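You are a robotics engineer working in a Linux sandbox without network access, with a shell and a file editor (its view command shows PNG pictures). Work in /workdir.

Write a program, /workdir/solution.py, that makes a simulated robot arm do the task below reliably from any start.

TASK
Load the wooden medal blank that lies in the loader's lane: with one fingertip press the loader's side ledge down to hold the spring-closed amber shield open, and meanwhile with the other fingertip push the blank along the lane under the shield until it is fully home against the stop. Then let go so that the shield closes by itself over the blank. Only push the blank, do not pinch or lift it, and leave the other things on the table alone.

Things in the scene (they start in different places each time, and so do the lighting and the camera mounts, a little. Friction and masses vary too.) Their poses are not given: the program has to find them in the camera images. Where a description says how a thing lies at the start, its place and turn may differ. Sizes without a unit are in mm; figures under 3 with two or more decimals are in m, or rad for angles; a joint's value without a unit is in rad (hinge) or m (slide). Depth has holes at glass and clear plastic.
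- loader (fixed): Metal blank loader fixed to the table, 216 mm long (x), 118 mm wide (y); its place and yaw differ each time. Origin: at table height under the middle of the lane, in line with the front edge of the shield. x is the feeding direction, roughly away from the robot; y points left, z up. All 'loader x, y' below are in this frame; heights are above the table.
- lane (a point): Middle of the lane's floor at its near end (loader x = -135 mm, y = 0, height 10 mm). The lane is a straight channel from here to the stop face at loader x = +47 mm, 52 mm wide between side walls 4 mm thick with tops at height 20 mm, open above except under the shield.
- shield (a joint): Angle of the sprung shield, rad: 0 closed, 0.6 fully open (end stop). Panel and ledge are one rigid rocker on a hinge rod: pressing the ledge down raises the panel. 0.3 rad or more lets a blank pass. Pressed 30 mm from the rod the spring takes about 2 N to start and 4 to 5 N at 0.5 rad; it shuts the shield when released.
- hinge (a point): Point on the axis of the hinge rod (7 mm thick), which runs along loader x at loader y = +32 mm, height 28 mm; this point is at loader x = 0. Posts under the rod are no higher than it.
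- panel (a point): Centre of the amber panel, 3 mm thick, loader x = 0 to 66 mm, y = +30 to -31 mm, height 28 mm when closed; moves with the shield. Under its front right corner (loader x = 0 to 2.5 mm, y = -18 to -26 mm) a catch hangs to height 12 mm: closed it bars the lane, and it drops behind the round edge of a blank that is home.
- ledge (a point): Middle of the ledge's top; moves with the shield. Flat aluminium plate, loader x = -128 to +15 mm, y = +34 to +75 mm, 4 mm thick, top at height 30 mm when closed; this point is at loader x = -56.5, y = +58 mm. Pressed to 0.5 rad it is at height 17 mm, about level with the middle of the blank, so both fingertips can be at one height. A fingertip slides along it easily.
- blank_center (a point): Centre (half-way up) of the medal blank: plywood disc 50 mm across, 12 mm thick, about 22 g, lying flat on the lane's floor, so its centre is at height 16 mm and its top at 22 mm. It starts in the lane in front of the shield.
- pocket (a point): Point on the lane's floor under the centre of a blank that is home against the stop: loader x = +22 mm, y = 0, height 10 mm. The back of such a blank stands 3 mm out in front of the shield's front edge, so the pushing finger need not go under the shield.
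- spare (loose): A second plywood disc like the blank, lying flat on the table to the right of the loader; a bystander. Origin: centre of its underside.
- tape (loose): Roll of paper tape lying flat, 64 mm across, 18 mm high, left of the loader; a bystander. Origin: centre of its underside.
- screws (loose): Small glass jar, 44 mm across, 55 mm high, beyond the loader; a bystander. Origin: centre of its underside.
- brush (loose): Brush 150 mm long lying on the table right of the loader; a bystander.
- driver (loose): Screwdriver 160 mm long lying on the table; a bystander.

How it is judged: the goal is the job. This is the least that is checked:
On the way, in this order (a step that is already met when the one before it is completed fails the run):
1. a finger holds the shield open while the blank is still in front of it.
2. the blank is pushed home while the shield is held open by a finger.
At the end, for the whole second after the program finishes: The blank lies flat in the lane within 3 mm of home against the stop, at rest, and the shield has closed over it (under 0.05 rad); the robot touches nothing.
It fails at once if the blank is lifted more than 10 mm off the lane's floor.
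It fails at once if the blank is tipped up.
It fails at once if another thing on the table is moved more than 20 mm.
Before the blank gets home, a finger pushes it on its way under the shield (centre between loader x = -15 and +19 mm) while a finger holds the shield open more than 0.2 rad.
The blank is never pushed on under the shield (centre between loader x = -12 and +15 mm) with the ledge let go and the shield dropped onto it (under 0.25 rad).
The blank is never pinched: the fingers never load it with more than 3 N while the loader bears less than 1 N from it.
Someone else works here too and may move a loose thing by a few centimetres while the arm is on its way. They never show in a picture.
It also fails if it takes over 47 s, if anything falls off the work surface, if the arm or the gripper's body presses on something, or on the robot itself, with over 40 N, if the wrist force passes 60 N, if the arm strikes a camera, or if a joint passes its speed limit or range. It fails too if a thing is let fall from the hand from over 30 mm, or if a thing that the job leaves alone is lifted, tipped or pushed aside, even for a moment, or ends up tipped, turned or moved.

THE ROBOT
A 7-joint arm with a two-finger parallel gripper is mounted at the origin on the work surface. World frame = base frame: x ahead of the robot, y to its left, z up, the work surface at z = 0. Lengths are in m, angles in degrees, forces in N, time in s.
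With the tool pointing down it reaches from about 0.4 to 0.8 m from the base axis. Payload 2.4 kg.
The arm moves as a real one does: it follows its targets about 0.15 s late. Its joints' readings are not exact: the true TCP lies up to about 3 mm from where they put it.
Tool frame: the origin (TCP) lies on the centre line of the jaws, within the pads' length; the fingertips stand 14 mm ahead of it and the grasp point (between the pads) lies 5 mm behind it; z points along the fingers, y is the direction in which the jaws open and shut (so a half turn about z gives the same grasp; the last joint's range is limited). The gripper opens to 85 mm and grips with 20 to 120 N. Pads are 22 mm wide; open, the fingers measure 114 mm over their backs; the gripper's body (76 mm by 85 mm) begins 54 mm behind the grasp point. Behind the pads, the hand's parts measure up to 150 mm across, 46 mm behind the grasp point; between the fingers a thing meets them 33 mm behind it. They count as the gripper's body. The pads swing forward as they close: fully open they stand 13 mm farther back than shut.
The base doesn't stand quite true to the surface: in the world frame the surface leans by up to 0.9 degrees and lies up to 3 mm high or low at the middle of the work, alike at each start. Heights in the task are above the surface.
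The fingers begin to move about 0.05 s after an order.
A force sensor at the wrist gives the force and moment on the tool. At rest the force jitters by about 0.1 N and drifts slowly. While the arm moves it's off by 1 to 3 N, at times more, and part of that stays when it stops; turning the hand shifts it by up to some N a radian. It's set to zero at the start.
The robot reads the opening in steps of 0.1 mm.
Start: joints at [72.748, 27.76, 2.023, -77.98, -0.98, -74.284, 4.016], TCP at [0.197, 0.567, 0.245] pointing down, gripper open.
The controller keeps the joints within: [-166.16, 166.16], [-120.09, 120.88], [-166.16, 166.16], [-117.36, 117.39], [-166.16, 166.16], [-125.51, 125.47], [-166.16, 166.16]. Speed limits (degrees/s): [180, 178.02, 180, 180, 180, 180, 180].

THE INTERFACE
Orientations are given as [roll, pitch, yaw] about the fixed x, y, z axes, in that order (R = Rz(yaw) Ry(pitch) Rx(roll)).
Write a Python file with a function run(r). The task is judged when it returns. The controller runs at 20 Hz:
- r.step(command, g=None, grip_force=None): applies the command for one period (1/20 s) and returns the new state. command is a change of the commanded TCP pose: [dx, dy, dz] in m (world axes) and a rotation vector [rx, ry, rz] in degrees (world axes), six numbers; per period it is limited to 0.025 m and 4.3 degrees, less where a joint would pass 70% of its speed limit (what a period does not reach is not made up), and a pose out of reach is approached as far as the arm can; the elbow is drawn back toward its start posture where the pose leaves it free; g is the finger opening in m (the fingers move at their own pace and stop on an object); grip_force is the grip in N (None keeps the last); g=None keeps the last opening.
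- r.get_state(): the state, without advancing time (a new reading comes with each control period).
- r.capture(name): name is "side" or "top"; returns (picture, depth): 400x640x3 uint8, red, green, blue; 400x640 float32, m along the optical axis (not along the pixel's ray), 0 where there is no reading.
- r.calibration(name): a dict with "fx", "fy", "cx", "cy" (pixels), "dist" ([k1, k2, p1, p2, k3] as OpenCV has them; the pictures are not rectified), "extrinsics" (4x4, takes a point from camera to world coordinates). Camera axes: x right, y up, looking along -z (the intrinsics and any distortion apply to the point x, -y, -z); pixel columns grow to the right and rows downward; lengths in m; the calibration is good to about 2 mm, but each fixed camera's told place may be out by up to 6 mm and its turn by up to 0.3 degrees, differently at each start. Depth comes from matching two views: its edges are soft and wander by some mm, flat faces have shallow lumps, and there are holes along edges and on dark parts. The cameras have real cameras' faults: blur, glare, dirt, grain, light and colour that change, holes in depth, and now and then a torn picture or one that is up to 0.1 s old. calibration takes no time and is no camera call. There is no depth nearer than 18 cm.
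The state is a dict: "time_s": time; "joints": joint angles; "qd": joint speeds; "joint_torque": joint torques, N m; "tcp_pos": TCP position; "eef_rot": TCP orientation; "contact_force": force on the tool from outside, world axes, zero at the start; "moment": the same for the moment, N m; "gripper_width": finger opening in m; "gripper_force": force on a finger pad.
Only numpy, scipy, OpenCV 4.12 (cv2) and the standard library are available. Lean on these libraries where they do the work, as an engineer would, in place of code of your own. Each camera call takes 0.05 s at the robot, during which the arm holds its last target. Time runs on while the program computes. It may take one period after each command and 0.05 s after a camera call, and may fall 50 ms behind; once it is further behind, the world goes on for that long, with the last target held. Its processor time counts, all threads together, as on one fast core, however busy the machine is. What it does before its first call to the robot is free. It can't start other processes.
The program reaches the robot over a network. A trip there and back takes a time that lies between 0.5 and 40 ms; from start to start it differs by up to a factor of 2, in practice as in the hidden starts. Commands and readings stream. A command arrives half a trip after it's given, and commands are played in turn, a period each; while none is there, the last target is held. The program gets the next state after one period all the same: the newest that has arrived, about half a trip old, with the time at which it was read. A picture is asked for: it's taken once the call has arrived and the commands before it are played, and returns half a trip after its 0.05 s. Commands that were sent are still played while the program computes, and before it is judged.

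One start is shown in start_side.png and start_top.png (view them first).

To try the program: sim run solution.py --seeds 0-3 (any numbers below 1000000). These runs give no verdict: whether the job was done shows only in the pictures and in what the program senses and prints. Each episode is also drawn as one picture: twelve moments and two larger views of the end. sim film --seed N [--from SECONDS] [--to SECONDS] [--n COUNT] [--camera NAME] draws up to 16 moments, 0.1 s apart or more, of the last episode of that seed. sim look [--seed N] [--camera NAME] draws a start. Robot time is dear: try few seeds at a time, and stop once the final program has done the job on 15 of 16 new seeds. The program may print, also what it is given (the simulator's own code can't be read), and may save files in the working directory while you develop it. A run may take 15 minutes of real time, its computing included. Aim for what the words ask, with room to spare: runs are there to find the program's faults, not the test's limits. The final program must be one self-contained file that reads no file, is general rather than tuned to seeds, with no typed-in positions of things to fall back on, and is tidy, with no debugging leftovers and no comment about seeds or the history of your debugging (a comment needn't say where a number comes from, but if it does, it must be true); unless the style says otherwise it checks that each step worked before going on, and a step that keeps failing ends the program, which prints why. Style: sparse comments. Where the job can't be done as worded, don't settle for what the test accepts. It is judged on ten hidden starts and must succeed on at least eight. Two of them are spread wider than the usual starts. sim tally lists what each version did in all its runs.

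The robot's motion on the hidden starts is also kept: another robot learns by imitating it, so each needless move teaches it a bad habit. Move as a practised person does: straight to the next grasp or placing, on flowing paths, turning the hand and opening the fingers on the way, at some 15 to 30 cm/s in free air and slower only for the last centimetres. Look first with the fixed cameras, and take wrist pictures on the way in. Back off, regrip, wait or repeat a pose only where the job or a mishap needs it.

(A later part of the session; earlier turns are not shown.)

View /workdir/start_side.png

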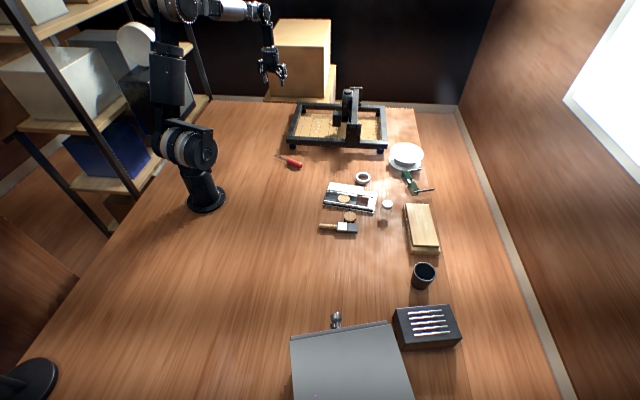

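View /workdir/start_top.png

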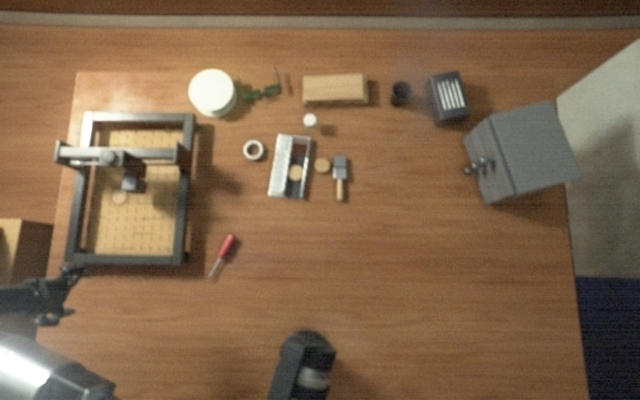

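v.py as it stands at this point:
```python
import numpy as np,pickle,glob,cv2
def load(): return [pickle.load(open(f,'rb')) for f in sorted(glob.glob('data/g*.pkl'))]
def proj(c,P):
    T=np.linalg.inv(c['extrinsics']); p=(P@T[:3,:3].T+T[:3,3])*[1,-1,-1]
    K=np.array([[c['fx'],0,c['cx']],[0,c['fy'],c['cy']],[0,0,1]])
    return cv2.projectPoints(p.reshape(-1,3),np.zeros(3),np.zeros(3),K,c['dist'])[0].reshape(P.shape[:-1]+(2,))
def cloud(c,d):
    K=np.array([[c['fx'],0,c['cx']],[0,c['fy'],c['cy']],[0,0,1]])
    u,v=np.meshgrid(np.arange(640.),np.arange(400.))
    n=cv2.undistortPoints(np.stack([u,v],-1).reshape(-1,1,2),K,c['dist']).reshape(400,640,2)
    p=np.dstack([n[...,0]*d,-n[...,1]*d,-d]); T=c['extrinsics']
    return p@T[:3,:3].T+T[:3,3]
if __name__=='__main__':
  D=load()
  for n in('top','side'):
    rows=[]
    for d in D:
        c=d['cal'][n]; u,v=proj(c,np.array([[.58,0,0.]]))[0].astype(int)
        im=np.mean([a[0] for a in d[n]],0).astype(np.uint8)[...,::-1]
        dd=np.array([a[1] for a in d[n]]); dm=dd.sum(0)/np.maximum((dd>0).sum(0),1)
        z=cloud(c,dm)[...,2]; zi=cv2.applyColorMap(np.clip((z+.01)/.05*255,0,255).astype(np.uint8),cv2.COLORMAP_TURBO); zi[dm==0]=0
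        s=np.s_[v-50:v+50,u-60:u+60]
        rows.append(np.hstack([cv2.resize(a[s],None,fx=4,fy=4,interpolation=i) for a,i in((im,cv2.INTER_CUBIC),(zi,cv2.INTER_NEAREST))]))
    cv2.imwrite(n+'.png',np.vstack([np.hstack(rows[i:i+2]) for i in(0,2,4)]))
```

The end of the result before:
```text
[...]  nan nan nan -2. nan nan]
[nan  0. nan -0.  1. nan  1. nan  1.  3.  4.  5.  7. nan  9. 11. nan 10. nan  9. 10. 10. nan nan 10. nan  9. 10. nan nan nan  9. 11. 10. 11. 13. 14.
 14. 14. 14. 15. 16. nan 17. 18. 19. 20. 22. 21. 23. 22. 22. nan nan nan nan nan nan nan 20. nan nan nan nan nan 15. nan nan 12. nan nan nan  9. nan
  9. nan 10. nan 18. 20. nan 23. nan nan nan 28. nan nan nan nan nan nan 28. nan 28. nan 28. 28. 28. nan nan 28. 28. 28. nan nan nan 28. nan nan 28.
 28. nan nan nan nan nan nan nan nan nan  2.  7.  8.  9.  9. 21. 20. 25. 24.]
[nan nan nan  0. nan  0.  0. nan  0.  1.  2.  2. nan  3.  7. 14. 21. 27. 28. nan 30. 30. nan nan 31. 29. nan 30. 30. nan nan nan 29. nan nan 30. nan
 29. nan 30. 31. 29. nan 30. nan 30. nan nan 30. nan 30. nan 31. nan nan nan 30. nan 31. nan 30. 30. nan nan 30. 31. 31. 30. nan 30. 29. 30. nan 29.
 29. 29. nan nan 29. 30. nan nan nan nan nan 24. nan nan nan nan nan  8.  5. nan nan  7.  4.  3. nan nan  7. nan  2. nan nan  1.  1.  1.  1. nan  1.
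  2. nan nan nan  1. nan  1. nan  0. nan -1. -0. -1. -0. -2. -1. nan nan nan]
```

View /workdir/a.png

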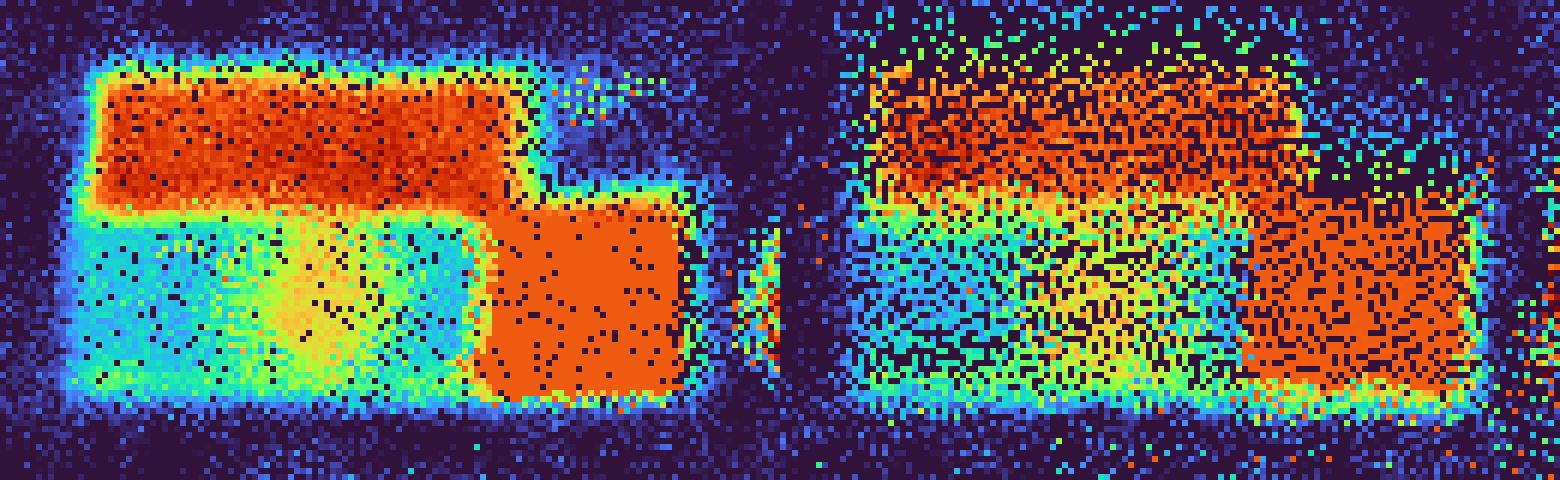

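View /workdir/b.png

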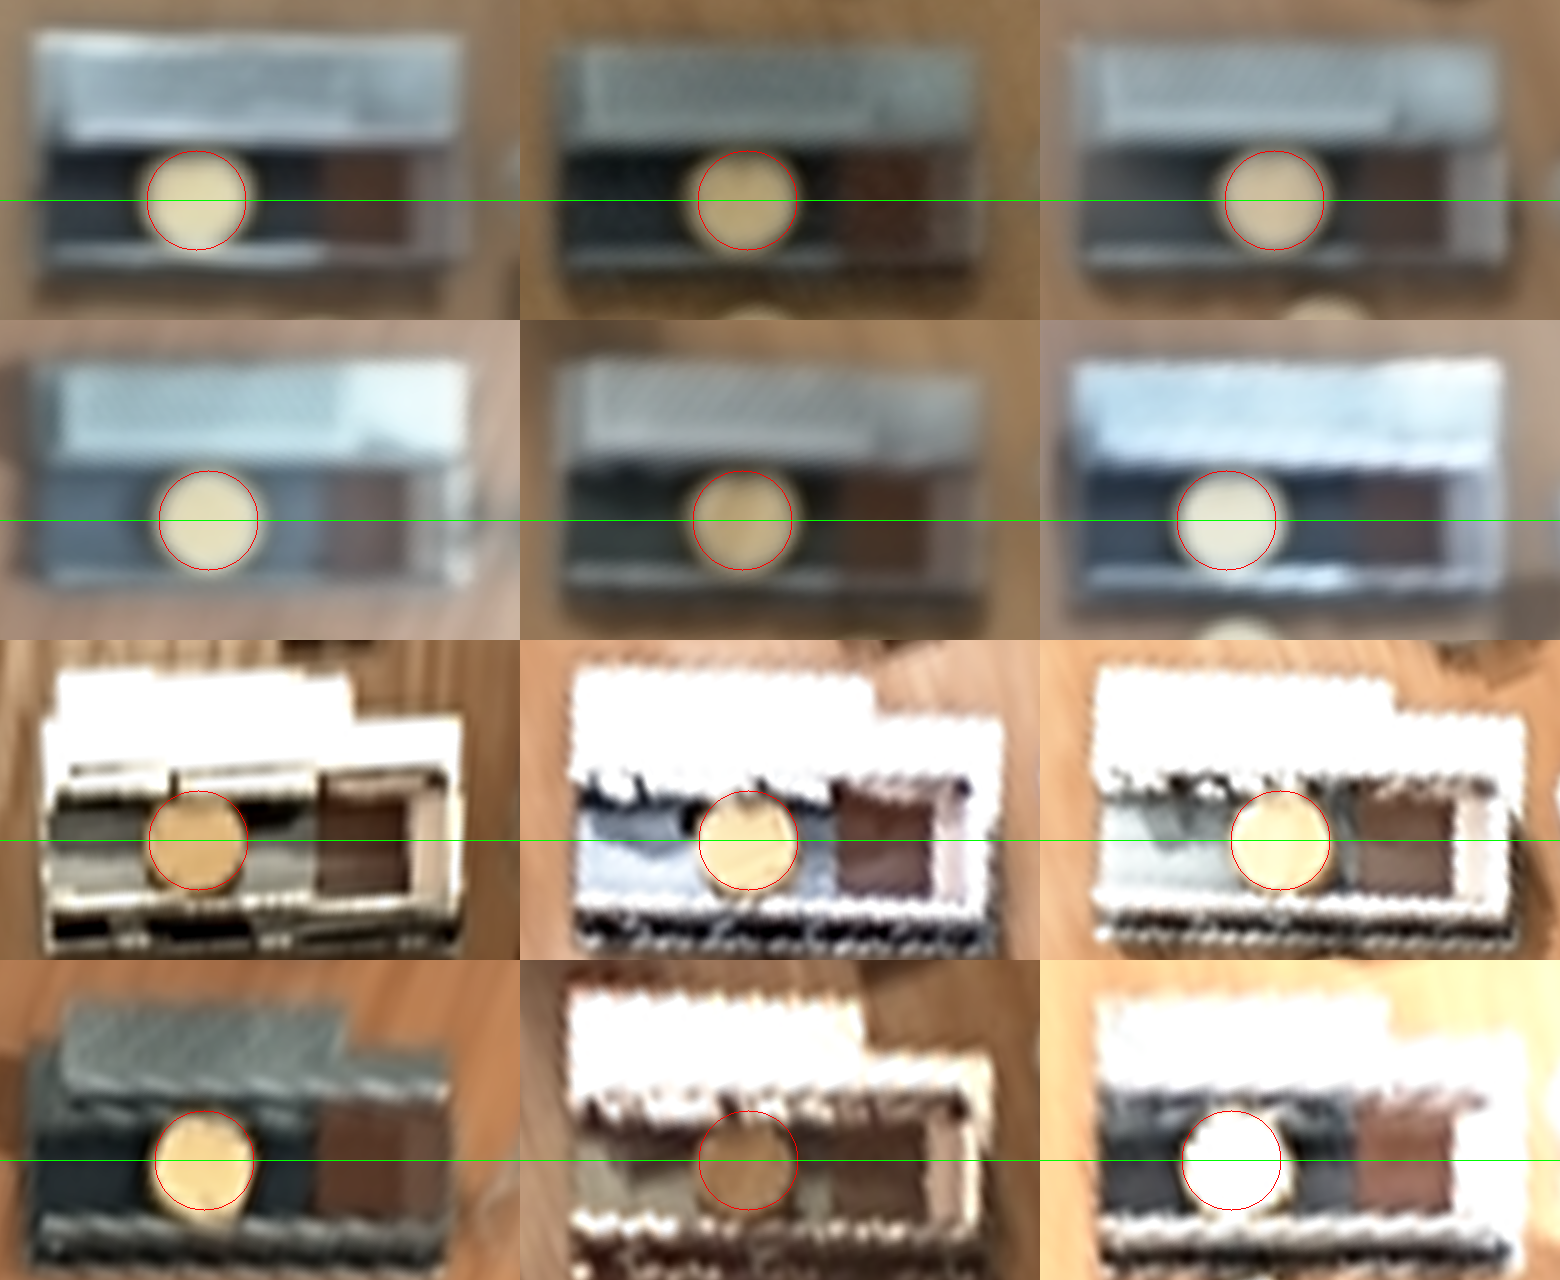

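```bash
cd /workdir; cat per.py > e1.py; cat >> e1.py <<'E'

import pickle,time
from scipy.spatial.transform import Rotation as Rot, Slerp
def run(r):
    log=[]; pics={}
    cal={n:r.calibration(n) for n in('top','side')}
    ps=[];pl=[]
    cams=[Camera(r,n) for n in cal]
    for c in cams:
        dep=c.depth(3); c.fit_table(dep); b=coarse(*c.points(dep)); c.fit_table(dep,b[1:3]); p,e=refine(*c.points(dep),np.array(b[1:])); ps.append(p); pl.append(c.plane)
    p=np.mean(ps,0); pl=np.mean(pl,0); print(ps,pl)
    n=np.array([-pl[0],-pl[1],1]); n/=np.linalg.norm(n); ex=np.array([np.cos(p[2]),np.sin(p[2]),0]); ex-=n*(ex@n); ex/=np.linalg.norm(ex)
    L=np.c_[ex,np.cross(n,ex),n]; O=np.array([p[0],p[1],pl@[p[0],p[1],1]])
    s=r.get_state(); S={'p':s['tcp_pos'].copy(),'R':Rot.from_euler('xyz',s['eef_rot'],degrees=True)}
    Rg=Rot.from_matrix(L)*Rot.from_euler('y',-6,degrees=True)*Rot.from_euler('x',180,degrees=True)
    tip=Rg.apply([0,0,0.010])
    W=lambda q:O+L@q-tip
    def step(P,R=None,tag=''):
        R=R or S['R']
        s=r.step(np.r_[P-S['p'],(R*S['R'].inv()).as_rotvec(degrees=True)],g=0.056); S['p']=P;S['R']=R
        log.append(dict(s,tag=tag,cmd=L.T@(P+tip-O),q=L.T@(s['tcp_pos']+tip-O),f=L.T@s['contact_force'])); return log[-1]
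    def snap(k): pics[k]=({n:[r.capture(n) for _ in range(2)] for n in cal},r.get_state())
    q=np.array([p[3]-.025-.011-.012,.032,.06])
    P0=S['p'];P3=W(q);P1=P0+(P3-P0)*[.35,.35,0];P2=P3+[0,0,.12]; sl=Slerp([0,1],Rot.concatenate([S['R'],Rg]))
    for i in range(1,71):
        t=i/70;u=t*t*(3-2*t); step((1-u)**3*P0+3*u*(1-u)**2*P1+3*u*u*(1-u)*P2+u**3*P3,sl(u),'A')
    for i in range(6): o=step(W(q),tag='H')
    snap('hover'); f0=o['f']
    while q[2]>.008:
        q[2]-=.001; o=step(W(q),tag='D')
        if 'zc' not in S and o['f'][2]-f0[2]>1.5 and q[2]<.045: S['zc']=o['q'][2]
        if o['f'][2]-f0[2]>12 or ('zc' in S and q[2]<S['zc']-.013): break
    for i in range(6): o=step(W(q),tag='H')
    snap('press'); f0=o['f']
    while q[0]<0:
        q[0]+=.002 if q[0]<-.035 else .0006; o=step(W(q),tag='P')
        if o['f'][0]-f0[0]<-6: q[0]=o['q'][0]; break
    for i in range(6): o=step(W(q),tag='H')
    snap('home')
    for i in range(5): q[0]-=.001; step(W(q),tag='B')
    for i in range(20): q[2]+=.003; step(W(q),tag='U')
    for i in range(6): o=step(W(q),tag='H')
    snap('end')
    pickle.dump(dict(log=log,pics=pics,cal=cal,ps=ps,L=L,O=O,planes=[c.plane for c in cams]),open('data/e_%d.pkl'%int(cal['top']['extrinsics'][0][3]*1e6),'wb'))
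E
sim run e1.py --seeds 0; cat > pl.py <<'E'
import pickle,sys,numpy as np
np.set_printoptions(precision=1,suppress=True,linewidth=170,floatmode='fixed')
d=pickle.load(open(sys.argv[1],'rb'))
for i,o in enumerate(d['log']):
    if o['tag']!='A' or i%4==0: print(o['tag'],round(o['time_s'],2),o['cmd']*1e3,o['q']*1e3,o['f'],o['moment']*100,round(o['gripper_width']*1e3,1),round(o['gripper_force'],1))
E
python pl.py data/e_251779.pkl; ls pics
```

```text
seed 0: ran (14.37 s, 0.28 s of it while the program computed)
  peaks (forces smoothed over 0.04 s; joint_speed as a share of its limit): {'wrist_N': 11.15, 'joint_speed': 0.23}
  printed:
    [array([ 0.60489806, -0.14911119, -0.38834846, -0.04529075]), array([ 0.59959834, -0.14619254, -0.37523471, -0.03917421])] [-0.00369092 -0.00529022 -0.00266884]
seed 0 drawn, picture: /workdir/pics/film_7_0.png
1 run
A 0.71 [-641.1  510.0  241.1] [-641.5  510.3  241.1] [-0.0 -0.1  0.0] [ 0.3  0.0 -1.0] 85.4 0.0
A 0.91 [-632.9  502.9  241.0] [-640.8  509.8  241.4] [-0.3  0.2 -0.2] [3.5 0.2 0.1] 61.4 0.0
A 1.11 [-614.3  486.7  240.6] [-629.7  499.8  241.3] [-0.2  0.6 -0.4] [0.4 1.5 0.3] 55.9 0.0
A 1.31 [-585.3  461.5  239.4] [-608.1  481.5  241.2] [-1.2  0.3 -0.3] [3.9 2.9 0.1] 55.9 0.0
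A 1.51 [-546.5  427.7  236.8] [-577.0  454.6  239.9] [ 0.6  0.9 -0.3] [1.4 0.9 0.7] 55.9 0.0
A 1.71 [-498.6  386.1  232.3] [-536.1  419.3  237.0] [ 1.0  0.8 -0.1] [-0.7  0.9 -0.7] 55.9 0.0
A 1.91 [-443.6  338.3  225.2] [-486.6  376.5  232.1] [1.6 0.1 0.2] [ 0.6 -0.9 -1.4] 55.9 0.0
A 2.11 [-384.0  286.5  215.4] [-430.5  328.0  224.6] [1.5 0.4 0.3] [-0.8 -3.0 -1.8] 55.9 0.0
A 2.31 [-323.3  233.7  202.7] [-370.8  276.1  214.2] [1.8 0.6 1.2] [-4.9 -5.0 -1.6] 55.9 0.0
A 2.51 [-265.0  183.1  187.2] [-310.7  224.0  201.8] [ 2.1 -1.5 -0.6] [-6.5 -3.9 -1.4] 55.9 0.0
A 2.71 [-212.5  137.6  169.3] [-254.9  173.2  184.7] [ 2.6 -0.3 -0.8] [-5.9 -4.6 -3.1] 55.9 0.0
A 2.91 [-168.7   99.6  149.7] [-204.3  129.2  166.6] [ 4.2 -1.6 -0.1] [-8.7 -6.8 -4.0] 55.9 0.0
A 3.11 [-135.2   70.6  129.4] [-162.5   92.1  147.0] [ 4.3 -0.5  0.0] [-9.0 -5.8 -4.6] 55.9 0.0
A 3.31 [-112.2   50.8  109.4] [-131.1   63.7  127.0] [ 4.9 -2.5 -0.0] [-11.5  -4.7  -4.7] 55.9 0.0
A 3.51 [-98.7  39.1  91.2] [-110.1   45.5  107.4] [ 4.4 -2.0 -0.3] [-8.7 -3.0 -3.5] 55.9 0.0
A 3.71 [-92.4  33.8  76.0] [-97.7  37.2  89.0] [ 4.4 -3.1  0.2] [-12.5  -5.4  -5.3] 55.9 0.0
A 3.91 [-90.5  32.2  65.2] [-91.4  33.8  74.8] [ 4.6 -2.5 -0.1] [-11.5  -4.9  -6.5] 55.9 0.0
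A 4.11 [-90.2  32.0  60.2] [-90.1  33.0  65.0] [ 4.4 -2.9  0.3] [-11.0  -3.6  -7.5] 55.9 0.0
H 4.21 [-90.2  32.0  60.0] [-90.2  32.6  62.3] [ 4.4 -2.8  0.2] [-12.7  -3.7  -4.0] 55.9 0.0
H 4.26 [-90.2  32.0  60.0] [-90.2  32.4  61.4] [ 4.7 -3.1  0.4] [-11.0  -5.3  -6.6] 55.9 0.0
H 4.31 [-90.2  32.0  60.0] [-90.3  32.3  60.6] [ 4.4 -2.9 -0.2] [-10.9  -4.0  -5.5] 55.9 0.0
H 4.36 [-90.2  32.0  60.0] [-90.4  32.2  60.0] [ 4.2 -3.0 -0.2] [-11.8  -1.8  -6.8] 55.9 0.0
H 4.41 [-90.2  32.0  60.0] [-90.5  32.1  59.9] [ 4.1 -2.9 -0.0] [-12.4  -4.2  -3.5] 55.9 0.0
H 4.46 [-90.2  32.0  60.0] [-90.4  32.1  60.0] [ 4.2 -3.0 -0.0] [-11.9  -4.0  -5.9] 55.9 0.0
D 4.77 [-90.2  32.0  59.0] [-90.1  32.0  60.6] [ 4.1 -3.2  0.2] [-12.2  -2.6  -6.1] 55.9 0.0
D 4.82 [-90.2  32.0  58.0] [-90.1  31.9  60.6] [ 4.1 -3.1  0.2] [-12.6  -2.9  -6.0] 55.9 0.0
D 4.87 [-90.2  32.0  57.0] [-90.0  31.9  60.2] [ 4.2 -3.2  0.4] [-11.1  -1.7  -6.1] 55.9 0.0
D 4.92 [-90.2  32.0  56.0] [-90.0  32.0  59.6] [ 4.3 -2.9  0.4] [-11.8  -3.5  -5.7] 55.9 0.0
D 4.97 [-90.2  32.0  55.0] [-90.1  32.1  58.8] [ 4.2 -3.0  0.3] [-12.0  -1.8  -6.0] 55.9 0.0
D 5.02 [-90.2  32.0  54.0] [-90.1  32.2  57.9] [ 4.2 -3.1  0.1] [-12.4  -2.0  -6.3] 55.9 0.0
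D 5.07 [-90.2  32.0  53.0] [-90.1  32.2  57.0] [ 4.3 -3.2  0.0] [-10.9  -3.8  -7.1] 55.9 0.0
D 5.12 [-90.2  32.0  52.0] [-90.1  32.2  56.2] [ 3.9 -3.2  0.2] [-10.1  -2.1  -6.1] 55.9 0.0
D 5.17 [-90.2  32.0  51.0] [-90.0  32.2  55.4] [ 4.1 -3.7  0.1] [-11.5  -1.6  -7.0] 55.9 0.0
D 5.22 [-90.2  32.0  50.0] [-89.9  32.2  54.6] [ 4.4 -3.3  0.7] [-10.7  -2.5  -5.5] 55.9 0.0
D 5.27 [-90.2  32.0  49.0] [-89.9  32.2  53.6] [ 4.5 -3.4  0.5] [-12.9  -1.7  -5.8] 55.9 0.0
D 5.32 [-90.2  32.0  48.0] [-89.9  32.1  52.4] [ 4.3 -3.0 -0.0] [-10.8  -1.4  -5.9] 55.9 0.0
D 5.37 [-90.2  32.0  47.0] [-90.0  32.1  51.3] [ 4.1 -3.0  0.4] [-12.8  -3.3  -5.9] 55.9 0.0
D 5.42 [-90.2  32.0  46.0] [-90.0  32.1  50.1] [ 4.0 -2.9  0.1] [-11.2  -2.7  -4.9] 55.9 0.0
D 5.47 [-90.2  32.0  45.0] [-90.1  32.0  49.0] [ 4.1 -3.1  0.4] [-13.4  -3.5  -5.6] 55.9 0.0
D 5.52 [-90.2  32.0  44.0] [-90.1  32.0  47.9] [ 4.1 -3.4  0.6] [-12.2  -3.2  -4.9] 55.9 0.0
D 5.57 [-90.2  32.0  43.0] [-90.1  32.0  46.9] [ 4.2 -3.3  0.5] [-11.9  -2.2  -6.5] 55.9 0.0
D 5.62 [-90.2  32.0  42.0] [-90.1  32.0  45.8] [ 3.9 -3.0  0.5] [-12.0  -2.2  -4.9] 55.9 0.0
D 5.67 [-90.2  32.0  41.0] [-90.2  32.0  44.8] [ 4.4 -2.9  0.6] [-13.4  -2.8  -5.6] 55.9 0.0
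D 5.72 [-90.2  32.0  40.0] [-90.2  32.0  43.8] [ 4.5 -3.2  0.3] [-12.8  -3.6  -4.2] 55.9 0.0
D 5.77 [-90.2  32.0  39.0] [-90.2  32.0  42.8] [ 4.4 -3.0  0.4] [-11.4  -3.8  -5.1] 55.9 0.0
D 5.82 [-90.2  32.0  38.0] [-90.2  32.0  41.8] [ 4.3 -3.0  0.4] [-9.7 -2.9 -5.4] 55.9 0.0
D 5.87 [-90.2  32.0  37.0] [-90.2  32.0  40.8] [ 4.4 -3.0  0.4] [-10.6  -3.2  -4.8] 55.9 0.0
D 5.92 [-90.2  32.0  36.0] [-90.2  32.0  39.8] [ 4.5 -3.1  0.5] [-11.6  -2.6  -5.8] 55.9 0.0
D 5.97 [-90.2  32.0  35.0] [-90.2  32.0  38.7] [ 4.6 -3.1  0.7] [-11.3  -5.4  -4.7] 55.9 0.0
D 6.02 [-90.2  32.0  34.0] [-90.2  32.0  37.7] [ 4.1 -2.8  0.4] [-11.2  -3.4  -5.4] 55.9 0.0
D 6.07 [-90.2  32.0  33.0] [-90.2  32.0  36.7] [ 4.1 -2.7  0.5] [-11.0  -4.9  -7.1] 55.9 0.0
D 6.12 [-90.2  32.0  32.0] [-90.2  32.0  35.7] [ 4.1 -2.8  0.1] [-11.9  -2.6  -5.4] 55.9 0.0
D 6.17 [-90.2  32.0  31.0] [-90.2  32.0  34.7] [ 4.1 -3.0  0.4] [-11.1  -4.7  -5.7] 55.9 0.0
D 6.22 [-90.2  32.0  30.0] [-90.2  32.0  33.7] [ 4.4 -3.3  0.4] [-11.3  -3.9  -4.2] 55.9 0.0
D 6.27 [-90.2  32.0  29.0] [-90.2  32.0  32.7] [ 4.1 -3.3  0.2] [-12.5  -5.0  -5.2] 55.9 0.0
D 6.32 [-90.2  32.0  28.0] [-90.2  32.0  31.7] [ 3.8 -3.1  2.0] [-3.8 -5.3 -4.0] 55.9 0.9
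D 6.37 [-90.2  32.0  27.0] [-90.1  32.1  30.8] [ 3.6 -2.8  2.4] [ 1.2 -0.5 -4.3] 55.9 1.1
D 6.42 [-90.2  32.0  26.0] [-90.1  32.1  29.9] [ 3.3 -2.9  2.5] [ 1.1  3.5 -2.3] 55.9 1.2
D 6.47 [-90.2  32.0  25.0] [-90.1  32.1  28.9] [ 3.2 -3.0  3.0] [ 0.5  2.4 -3.5] 55.9 1.2
D 6.52 [-90.2  32.0  24.0] [-90.1  32.1  27.9] [ 3.2 -3.3  3.0] [-0.3  4.9 -1.0] 55.9 1.3
D 6.57 [-90.2  32.0  23.0] [-90.1  32.0  26.9] [ 3.2 -3.5  3.1] [-2.4  6.1 -4.6] 55.9 1.4
D 6.62 [-90.2  32.0  22.0] [-90.1  32.0  25.9] [ 3.2 -3.2  3.5] [-5.6  7.8 -3.9] 55.9 1.5
D 6.67 [-90.2  32.0  21.0] [-90.1  31.9  24.9] [ 3.6 -3.5  3.7] [-9.5  8.0 -4.8] 55.9 1.6
D 6.72 [-90.2  32.0  20.0] [-90.1  31.7  23.9] [ 3.4 -4.0  4.1] [-16.5  11.0  -6.0] 55.9 1.6
D 6.77 [-90.2  32.0  19.0] [-90.1  31.6  22.9] [ 3.2 -4.6  4.1] [-24.3  15.4  -5.7] 55.9 1.7
D 6.82 [-90.2  32.0  18.0] [-90.1  31.4  21.9] [ 3.2 -5.1  4.5] [-31.1  18.1  -7.3] 55.9 1.7
H 6.87 [-90.2  32.0  18.0] [-90.0  31.4  20.9] [ 3.1 -4.8  5.0] [-28.2  13.7  -5.7] 55.9 1.8
H 6.92 [-90.2  32.0  18.0] [-90.0  31.5  20.0] [ 3.2 -4.8  5.1] [-28.3   6.5  -4.6] 55.9 1.8
H 6.97 [-90.2  32.0  18.0] [-89.9  31.6  19.3] [ 3.7 -4.8  5.0] [-29.0   5.0  -7.2] 55.9 1.8
H 7.02 [-90.2  32.0  18.0] [-89.9  31.7  19.0] [ 3.8 -4.7  4.9] [-29.1   3.1  -8.1] 55.9 1.8
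H 7.07 [-90.2  32.0  18.0] [-89.9  31.8  18.8] [ 3.9 -4.7  5.1] [-29.6  -1.8  -7.0] 55.9 1.8
H 7.12 [-90.2  32.0  18.0] [-89.9  31.8  18.6] [ 4.1 -4.6  5.1] [-30.0  -5.3  -8.0] 55.9 1.8
P 7.43 [-88.2  32.0  18.0] [-90.0  32.0  18.2] [ 5.2 -4.2  4.9] [-32.9 -21.3 -10.1] 55.9 1.8
P 7.48 [-86.2  32.0  18.0] [-90.0  32.0  18.2] [ 4.9 -4.0  4.9] [-25.5 -16.8  -9.8] 55.9 1.9
P 7.53 [-84.2  32.0  18.0] [-89.9  31.9  18.2] [ 3.9 -3.3  4.4] [-8.4 -3.6 -5.7] 55.9 1.9
P 7.58 [-82.2  32.0  18.0] [-89.6  32.0  18.3] [ 1.1 -3.2  4.5] [13.2 46.4  2.3] 55.9 1.9
P 7.63 [-80.2  32.0  18.0] [-88.6  32.3  18.4] [ 0.1 -2.2  3.9] [36.9 51.5  2.5] 55.9 1.8
P 7.68 [-78.2  32.0  18.0] [-86.4  32.7  18.4] [ 0.0 -2.0  3.9] [39.2 45.9  6.0] 55.9 1.8
P 7.73 [-76.2  32.0  18.0] [-83.9  33.0  18.5] [ 0.2 -1.2  3.6] [44.4 46.0  6.9] 55.9 1.8
P 7.78 [-74.2  32.0  18.0] [-81.5  33.0  18.5] [ 0.6 -0.9  3.4] [48.4 43.8  5.8] 55.9 1.8
P 7.83 [-72.2  32.0  18.0] [-79.3  32.9  18.4] [ 0.4 -1.1  3.7] [51.8 42.2  6.0] 55.9 1.8
P 7.88 [-70.2  32.0  18.0] [-77.1  32.8  18.4] [ 0.4 -1.1  4.0] [51.2 42.0  6.7] 55.9 1.9
P 7.93 [-68.2  32.0  18.0] [-75.0  32.6  18.4] [ 0.1 -0.7  3.7] [52.9 44.7  7.1] 55.9 1.9
P 7.98 [-66.2  32.0  18.0] [-72.9  32.5  18.4] [ 0.0 -1.6  3.6] [52.5 42.8  6.4] 55.9 1.9
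P 8.03 [-64.2  32.0  18.0] [-70.8  32.3  18.4] [ 0.3 -1.4  3.5] [54.1 44.1  4.8] 55.9 1.9
P 8.08 [-62.2  32.0  18.0] [-68.7  32.3  18.5] [ 0.3 -0.9  3.7] [53.2 44.8  6.2] 55.9 1.9
P 8.13 [-60.2  32.0  18.0] [-66.7  32.2  18.5] [ 0.2 -1.4  3.5] [52.1 47.2  5.8] 55.9 1.9
P 8.18 [-58.2  32.0  18.0] [-64.6  32.1  18.5] [ 0.2 -1.2  3.7] [51.5 45.3  6.2] 55.9 1.9
P 8.23 [-56.2  32.0  18.0] [-62.6  32.1  18.5] [ 0.1 -1.5  4.0] [49.8 48.2  7.2] 55.9 1.9
P 8.28 [-54.2  32.0  18.0] [-60.5  32.0  18.6] [ 0.3 -1.4  3.7] [51.2 46.2  6.6] 55.9 1.9
P 8.33 [-52.2  32.0  18.0] [-58.5  32.0  18.6] [ 0.5 -2.1  4.1] [49.7 45.4  5.4] 55.9 1.9
P 8.38 [-50.2  32.0  18.0] [-56.5  32.0  18.6] [ 0.0 -1.7  4.0] [51.6 47.4  6.6] 55.9 1.9
P 8.43 [-48.2  32.0  18.0] [-54.5  32.0  18.6] [ 0.0 -1.9  3.8] [51.3 47.4  7.7] 55.9 1.9
P 8.48 [-46.2  32.0  18.0] [-52.5  32.0  18.6] [ 0.3 -1.6  4.0] [49.2 44.4  7.4] 55.9 1.9
P 8.53 [-44.2  32.0  18.0] [-50.5  32.0  18.6] [ 0.2 -1.1  3.5] [50.6 44.6  7.3] 55.9 1.9
P 8.58 [-42.2  32.0  18.0] [-48.5  32.0  18.6] [ 0.2 -1.4  3.4] [50.8 45.0  6.1] 55.9 1.9
P 8.63 [-40.2  32.0  18.0] [-46.4  32.0  18.6] [ 0.5 -2.0  3.2] [48.7 45.3  5.8] 55.9 1.9
P 8.68 [-38.2  32.0  18.0] [-44.4  32.0  18.6] [ 0.3 -1.7  3.4] [50.2 46.8  5.7] 55.9 1.9
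P 8.73 [-36.2  32.0  18.0] [-42.4  32.0  18.6] [ 0.6 -1.3  3.9] [49.6 44.0  5.1] 55.9 1.9
P 8.78 [-34.2  32.0  18.0] [-40.4  32.0  18.6] [ 0.8 -1.2  3.7] [50.3 46.1  5.5] 55.9 1.9
P 8.83 [-33.6  32.0  18.0] [-38.4  32.0  18.6] [ 0.1 -1.4  3.4] [48.9 46.3  7.6] 55.9 1.9
P 8.88 [-33.0  32.0  18.0] [-36.5  32.0  18.6] [ 0.3 -1.5  3.5] [51.0 44.2  6.8] 55.9 1.9
P 8.93 [-32.4  32.0  18.0] [-34.9  32.0  18.6] [ 0.0 -1.7  3.8] [48.8 44.8  5.9] 55.9 1.9
P 8.98 [-31.8  32.0  18.0] [-33.9  32.0  18.6] [ 0.3 -1.8  4.1] [49.2 44.1  4.5] 55.9 1.9
P 9.03 [-31.2  32.0  18.0] [-33.2  32.0  18.5] [ 0.2 -1.8  4.2] [50.6 45.9  5.6] 55.9 1.9
P 9.08 [-30.6  32.0  18.0] [-32.6  32.0  18.5] [-0.1 -1.9  3.9] [48.6 47.2  7.0] 55.9 1.9
P 9.13 [-30.0  32.0  18.0] [-32.0  32.0  18.6] [ 0.2 -1.7  3.8] [48.7 46.1  7.0] 55.9 1.9
P 9.18 [-29.4  32.0  18.0] [-31.4  32.0  18.6] [ 0.2 -1.7  3.8] [49.3 45.0  7.2] 55.9 1.9
P 9.23 [-28.8  32.0  18.0] [-30.7  32.0  18.7] [ 0.1 -1.7  3.7] [48.2 46.3  7.1] 55.9 1.9
P 9.28 [-28.2  32.0  18.0] [-30.1  32.0  18.7] [ 0.3 -1.6  3.9] [47.2 44.0  5.2] 55.9 1.9
P 9.33 [-27.6  32.0  18.0] [-29.5  32.0  18.7] [ 0.4 -1.5  3.7] [48.4 45.9  6.1] 55.9 1.9
P 9.38 [-27.0  32.0  18.0] [-28.9  32.0  18.7] [ 0.4 -1.4  3.8] [48.1 46.3  6.5] 55.9 1.9
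P 9.43 [-26.4  32.0  18.0] [-28.3  32.0  18.6] [ 0.2 -1.5  3.8] [47.2 45.0  4.9] 55.9 1.9
P 9.48 [-25.8  32.0  18.0] [-27.7  32.0  18.6] [ 0.4 -1.6  3.8] [49.8 46.0  6.9] 55.9 1.9
P 9.53 [-25.2  32.0  18.0] [-27.1  32.0  18.6] [ 0.6 -1.5  3.5] [46.4 45.1  7.0] 55.9 1.9
P 9.58 [-24.6  32.0  18.0] [-26.5  32.0  18.6] [ 0.3 -1.6  3.7] [47.6 46.9  5.5] 55.9 1.9
P 9.63 [-24.0  32.0  18.0] [-25.9  32.0  18.6] [ 0.5 -1.6  3.7] [47.7 48.8  4.5] 55.9 1.9
P 9.68 [-23.4  32.0  18.0] [-25.3  32.0  18.6] [ 0.5 -1.8  3.9] [48.1 46.3  5.3] 55.9 1.9
P 9.73 [-22.8  32.0  18.0] [-24.7  32.0  18.6] [ 0.4 -1.7  3.7] [48.3 46.7  6.4] 55.9 1.9
P 9.78 [-22.2  32.0  18.0] [-24.1  32.0  18.6] [ 0.3 -1.8  3.7] [47.9 46.9  5.3] 55.9 1.9
P 9.83 [-21.6  32.0  18.0] [-23.5  32.0  18.6] [ 0.4 -1.7  3.9] [48.6 45.1  4.2] 55.9 1.9
P 9.88 [-21.0  32.0  18.0] [-22.9  32.0  18.6] [ 0.3 -1.8  3.8] [49.3 45.4  6.9] 55.9 1.9
P 9.93 [-20.4  32.0  18.0] [-22.3  32.0  18.6] [ 0.1 -1.7  3.9] [49.9 46.1  6.9] 55.9 1.9
P 9.98 [-19.8  32.0  18.0] [-21.7  32.0  18.6] [ 0.1 -1.7  3.9] [46.9 46.5  5.7] 55.9 1.9
P 10.03 [-19.2  32.0  18.0] [-21.1  32.0  18.6] [ 0.2 -1.4  3.6] [49.8 47.5  6.1] 55.9 1.9
P 10.08 [-18.6  32.0  18.0] [-20.4  32.0  18.6] [ 0.2 -1.4  3.8] [48.2 46.3  5.7] 55.9 1.9
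P 10.13 [-18.0  32.0  18.0] [-19.9  32.0  18.6] [ 0.4 -1.3  3.7] [49.8 46.2  5.0] 55.9 1.9
P 10.18 [-17.4  32.0  18.0] [-19.3  32.0  18.6] [ 0.3 -1.3  3.8] [49.0 45.2  6.9] 55.9 1.9
P 10.23 [-16.8  32.0  18.0] [-18.6  32.0  18.6] [ 0.1 -1.5  3.8] [47.6 46.4  6.8] 55.9 1.9
P 10.28 [-16.2  32.0  18.0] [-18.0  32.0  18.6] [ 0.4 -1.7  3.8] [48.4 45.4  5.7] 55.9 1.9
P 10.33 [-15.6  32.0  18.0] [-17.5  32.0  18.6] [ 0.5 -1.6  3.7] [48.7 47.3  4.3] 55.9 1.9
P 10.38 [-15.0  32.0  18.0] [-16.9  32.0  18.6] [ 0.2 -1.6  3.8] [49.1 44.5  5.9] 55.9 1.9
P 10.43 [-14.4  32.0  18.0] [-16.2  32.0  18.6] [ 0.4 -1.5  3.8] [48.9 46.4  6.1] 55.9 1.9
P 10.48 [-13.8  32.0  18.0] [-15.7  32.0  18.6] [ 0.4 -1.3  3.8] [49.2 46.2  8.5] 55.9 1.9
P 10.53 [-13.2  32.0  18.0] [-15.0  32.0  18.6] [ 0.3 -1.4  3.9] [50.1 46.0  7.9] 55.9 1.9
P 10.58 [-12.6  32.0  18.0] [-14.5  32.0  18.6] [ 0.3 -1.5  3.9] [50.0 46.5  6.7] 55.9 1.9
P 10.63 [-12.0  32.0  18.0] [-14.0  32.0  18.6] [-0.7 -1.6  4.3] [59.2 65.5  2.4] 55.9 2.5
P 10.68 [-11.4  32.0  18.0] [-13.8  32.0  18.5] [-1.9 -1.3  5.3] [61.2 84.8 -3.2] 55.9 3.1
H 10.73 [-13.8  32.0  18.0] [-13.7  32.0  18.4] [-3.5 -1.4  6.2] [ 70.9 104.5  -5.4] 55.9 3.8
H 10.78 [-13.8  32.0  18.0] [-13.6  32.0  18.3] [-4.2 -1.5  7.2] [ 70.5 117.8  -7.1] 55.9 4.2
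H 10.83 [-13.8  32.0  18.0] [-13.6  32.0  18.2] [-4.7 -1.9  7.7] [ 63.1 127.4  -8.8] 55.9 4.3
H 10.88 [-13.8  32.0  18.0] [-13.7  31.9  18.2] [-2.8 -1.5  8.3] [53.3 90.2 -8.0] 55.9 3.9
H 10.93 [-13.8  32.0  18.0] [-13.7  31.9  18.2] [-2.5 -1.6  7.9] [50.1 90.0 -9.3] 55.9 3.9
H 10.98 [-13.8  32.0  18.0] [-13.7  31.9  18.2] [-2.2 -1.6  7.7] [51.0 84.4 -9.9] 55.9 3.8
B 11.29 [-14.8  32.0  18.0] [-13.7  31.9  18.2] [-2.1 -1.6  7.6] [49.7 78.7 -9.3] 55.9 3.7
B 11.34 [-15.8  32.0  18.0] [-13.7  31.9  18.2] [-1.8 -1.5  7.4] [47.8 74.7 -9.6] 55.9 3.7
B 11.39 [-16.8  32.0  18.0] [-13.8  31.9  18.2] [-0.6 -1.5  7.0] [42.8 53.9 -8.4] 55.9 3.4
B 11.44 [-17.8  32.0  18.0] [-13.9  31.9  18.3] [ 1.4 -1.4  5.5] [36.1 19.4 -8.1] 55.9 2.9
B 11.49 [-18.8  32.0  18.0] [-14.0  31.9  18.5] [ 3.4 -1.0  4.1] [ 31.1 -16.2  -9.5] 55.9 2.5
U 11.54 [-18.8  32.0  21.0] [-14.2  31.9  18.7] [ 6.2 -0.7  3.1] [ 23.0 -60.4  -8.9] 55.9 2.1
U 11.59 [-18.8  32.0  24.0] [-14.6  31.9  19.1] [ 7.6 -0.0  3.0] [ 19.4 -90.3 -12.5] 55.9 1.8
U 11.64 [-18.8  32.0  27.0] [-15.3  31.9  20.1] [ 7.3 -0.3  3.2] [ 23.4 -81.3  -9.9] 55.9 1.7
U 11.69 [-18.8  32.0  30.0] [-16.3  31.7  22.0] [ 6.8 -0.8  2.8] [ 20.9 -71.8 -10.2] 55.9 1.6
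U 11.74 [-18.8  32.0  33.0] [-17.2  31.6  24.5] [ 6.8 -1.2  2.4] [ 20.4 -58.9  -8.7] 55.9 1.4
U 11.79 [-18.8  32.0  36.0] [-17.7  31.4  27.3] [ 6.0 -1.3  2.2] [ 12.8 -51.8  -8.9] 55.9 1.1
U 11.84 [-18.8  32.0  39.0] [-18.3  31.2  30.2] [ 5.8 -2.5  2.0] [ -3.0 -40.2  -8.4] 55.9 0.9
U 11.89 [-18.8  32.0  42.0] [-19.0  30.9  32.9] [ 4.7 -3.5 -0.1] [-13.4  -3.5  -5.5] 55.9 0.0
U 11.94 [-18.8  32.0  45.0] [-19.9  30.7  35.5] [ 4.7 -2.8  0.2] [-13.3  -4.2  -5.0] 55.9 0.0
U 11.99 [-18.8  32.0  48.0] [-20.4  30.8  38.2] [ 4.2 -3.1 -0.0] [-11.2  -3.4  -4.7] 55.9 0.0
U 12.04 [-18.8  32.0  51.0] [-20.5  31.0  41.1] [ 4.0 -3.2 -0.2] [-12.7  -1.6  -5.1] 55.9 0.0
U 12.09 [-18.8  32.0  54.0] [-20.1  31.4  44.3] [ 4.5 -2.7  0.1] [-12.0  -3.8  -6.9] 55.9 0.0
U 12.14 [-18.8  32.0  57.0] [-19.8  31.7  47.6] [ 4.6 -3.0 -0.0] [-12.4  -3.3  -7.8] 55.9 0.0
U 12.19 [-18.8  32.0  60.0] [-19.5  32.0  50.8] [ 4.3 -3.2  0.1] [-10.7  -4.8  -5.6] 55.9 0.0
U 12.24 [-18.8  32.0  63.0] [-19.3  32.2  53.9] [ 4.1 -2.7  0.2] [-10.9  -3.1  -6.6] 55.9 0.0
U 12.29 [-18.8  32.0  66.0] [-19.3  32.5  57.0] [ 4.0 -2.7  0.0] [-9.6 -2.8 -4.3] 55.9 0.0
U 12.34 [-18.8  32.0  69.0] [-19.2  32.5  60.0] [ 4.0 -2.6  0.4] [-10.7  -2.2  -4.8] 55.9 0.0
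U 12.39 [-18.8  32.0  72.0] [-19.1  32.5  63.1] [ 3.7 -2.9 -0.0] [-11.2  -3.2  -5.7] 55.9 0.0
U 12.44 [-18.8  32.0  75.0] [-19.1  32.4  66.1] [ 3.8 -2.8  0.3] [-10.3  -3.1  -7.8] 55.9 0.0
U 12.49 [-18.8  32.0  78.0] [-19.0  32.3  69.1] [ 4.0 -2.4  0.3] [-12.0  -4.0  -7.2] 55.9 0.0
H 12.54 [-18.8  32.0  78.0] [-18.9  32.3  72.2] [ 4.1 -2.6  0.4] [-10.5  -3.4  -4.9] 55.9 0.0
H 12.59 [-18.8  32.0  78.0] [-18.8  32.2  75.0] [ 4.0 -2.7  0.5] [-12.1  -3.0  -5.6] 55.9 0.0
H 12.64 [-18.8  32.0  78.0] [-18.5  32.2  77.1] [ 4.0 -2.9  0.8] [-10.7  -3.3  -6.5] 55.9 0.0
H 12.69 [-18.8  32.0  78.0] [-18.4  32.2  78.2] [ 4.2 -3.1  0.4] [-10.8  -3.7  -5.8] 55.9 0.0
H 12.74 [-18.8  32.0  78.0] [-18.5  32.1  78.6] [ 4.2 -3.0  0.4] [-12.9  -4.3  -4.8] 55.9 0.0
H 12.79 [-18.8  32.0  78.0] [-18.6  32.1  78.6] [ 4.2 -2.7  0.2] [-11.1  -3.4  -4.0] 55.9 0.0
film_7_0.png
```

View /workdir/pics/film_7_0.png

```bash
cd /workdir; cat > v2.py <<'E'
from v import *; import sys
d=pickle.load(open(sys.argv[1],'rb')); rows=[]
for n in('top','side'):
    a=[];b=[]
    for k,(P,s) in d['pics'].items():
        c=d['cal'][n]; u,v=proj(c,(d['O']+d['L']@[-.04,.02,.06])[None])[0].astype(int)
        im=np.mean([x[0] for x in P[n]],0).astype(np.uint8)[...,::-1]
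        dm=P[n][0][1]; z=cloud(c,dm)[...,2]; zi=cv2.applyColorMap(np.clip((z+.01)/.12*255,0,255).astype(np.uint8),cv2.COLORMAP_TURBO); zi[dm==0]=0
        s=np.s_[v-45:v+45,u-55:u+55]
        a.append(cv2.resize(im[s],None,fx=4,fy=4,interpolation=cv2.INTER_CUBIC)); b.append(cv2.resize(zi[s],None,fx=4,fy=4,interpolation=0))
    rows+=[np.hstack(a),np.hstack(b)]
cv2.imwrite('a.png',np.vstack(rows))
E
python v2.py data/e_251779.pkl
```

View /workdir/a.png

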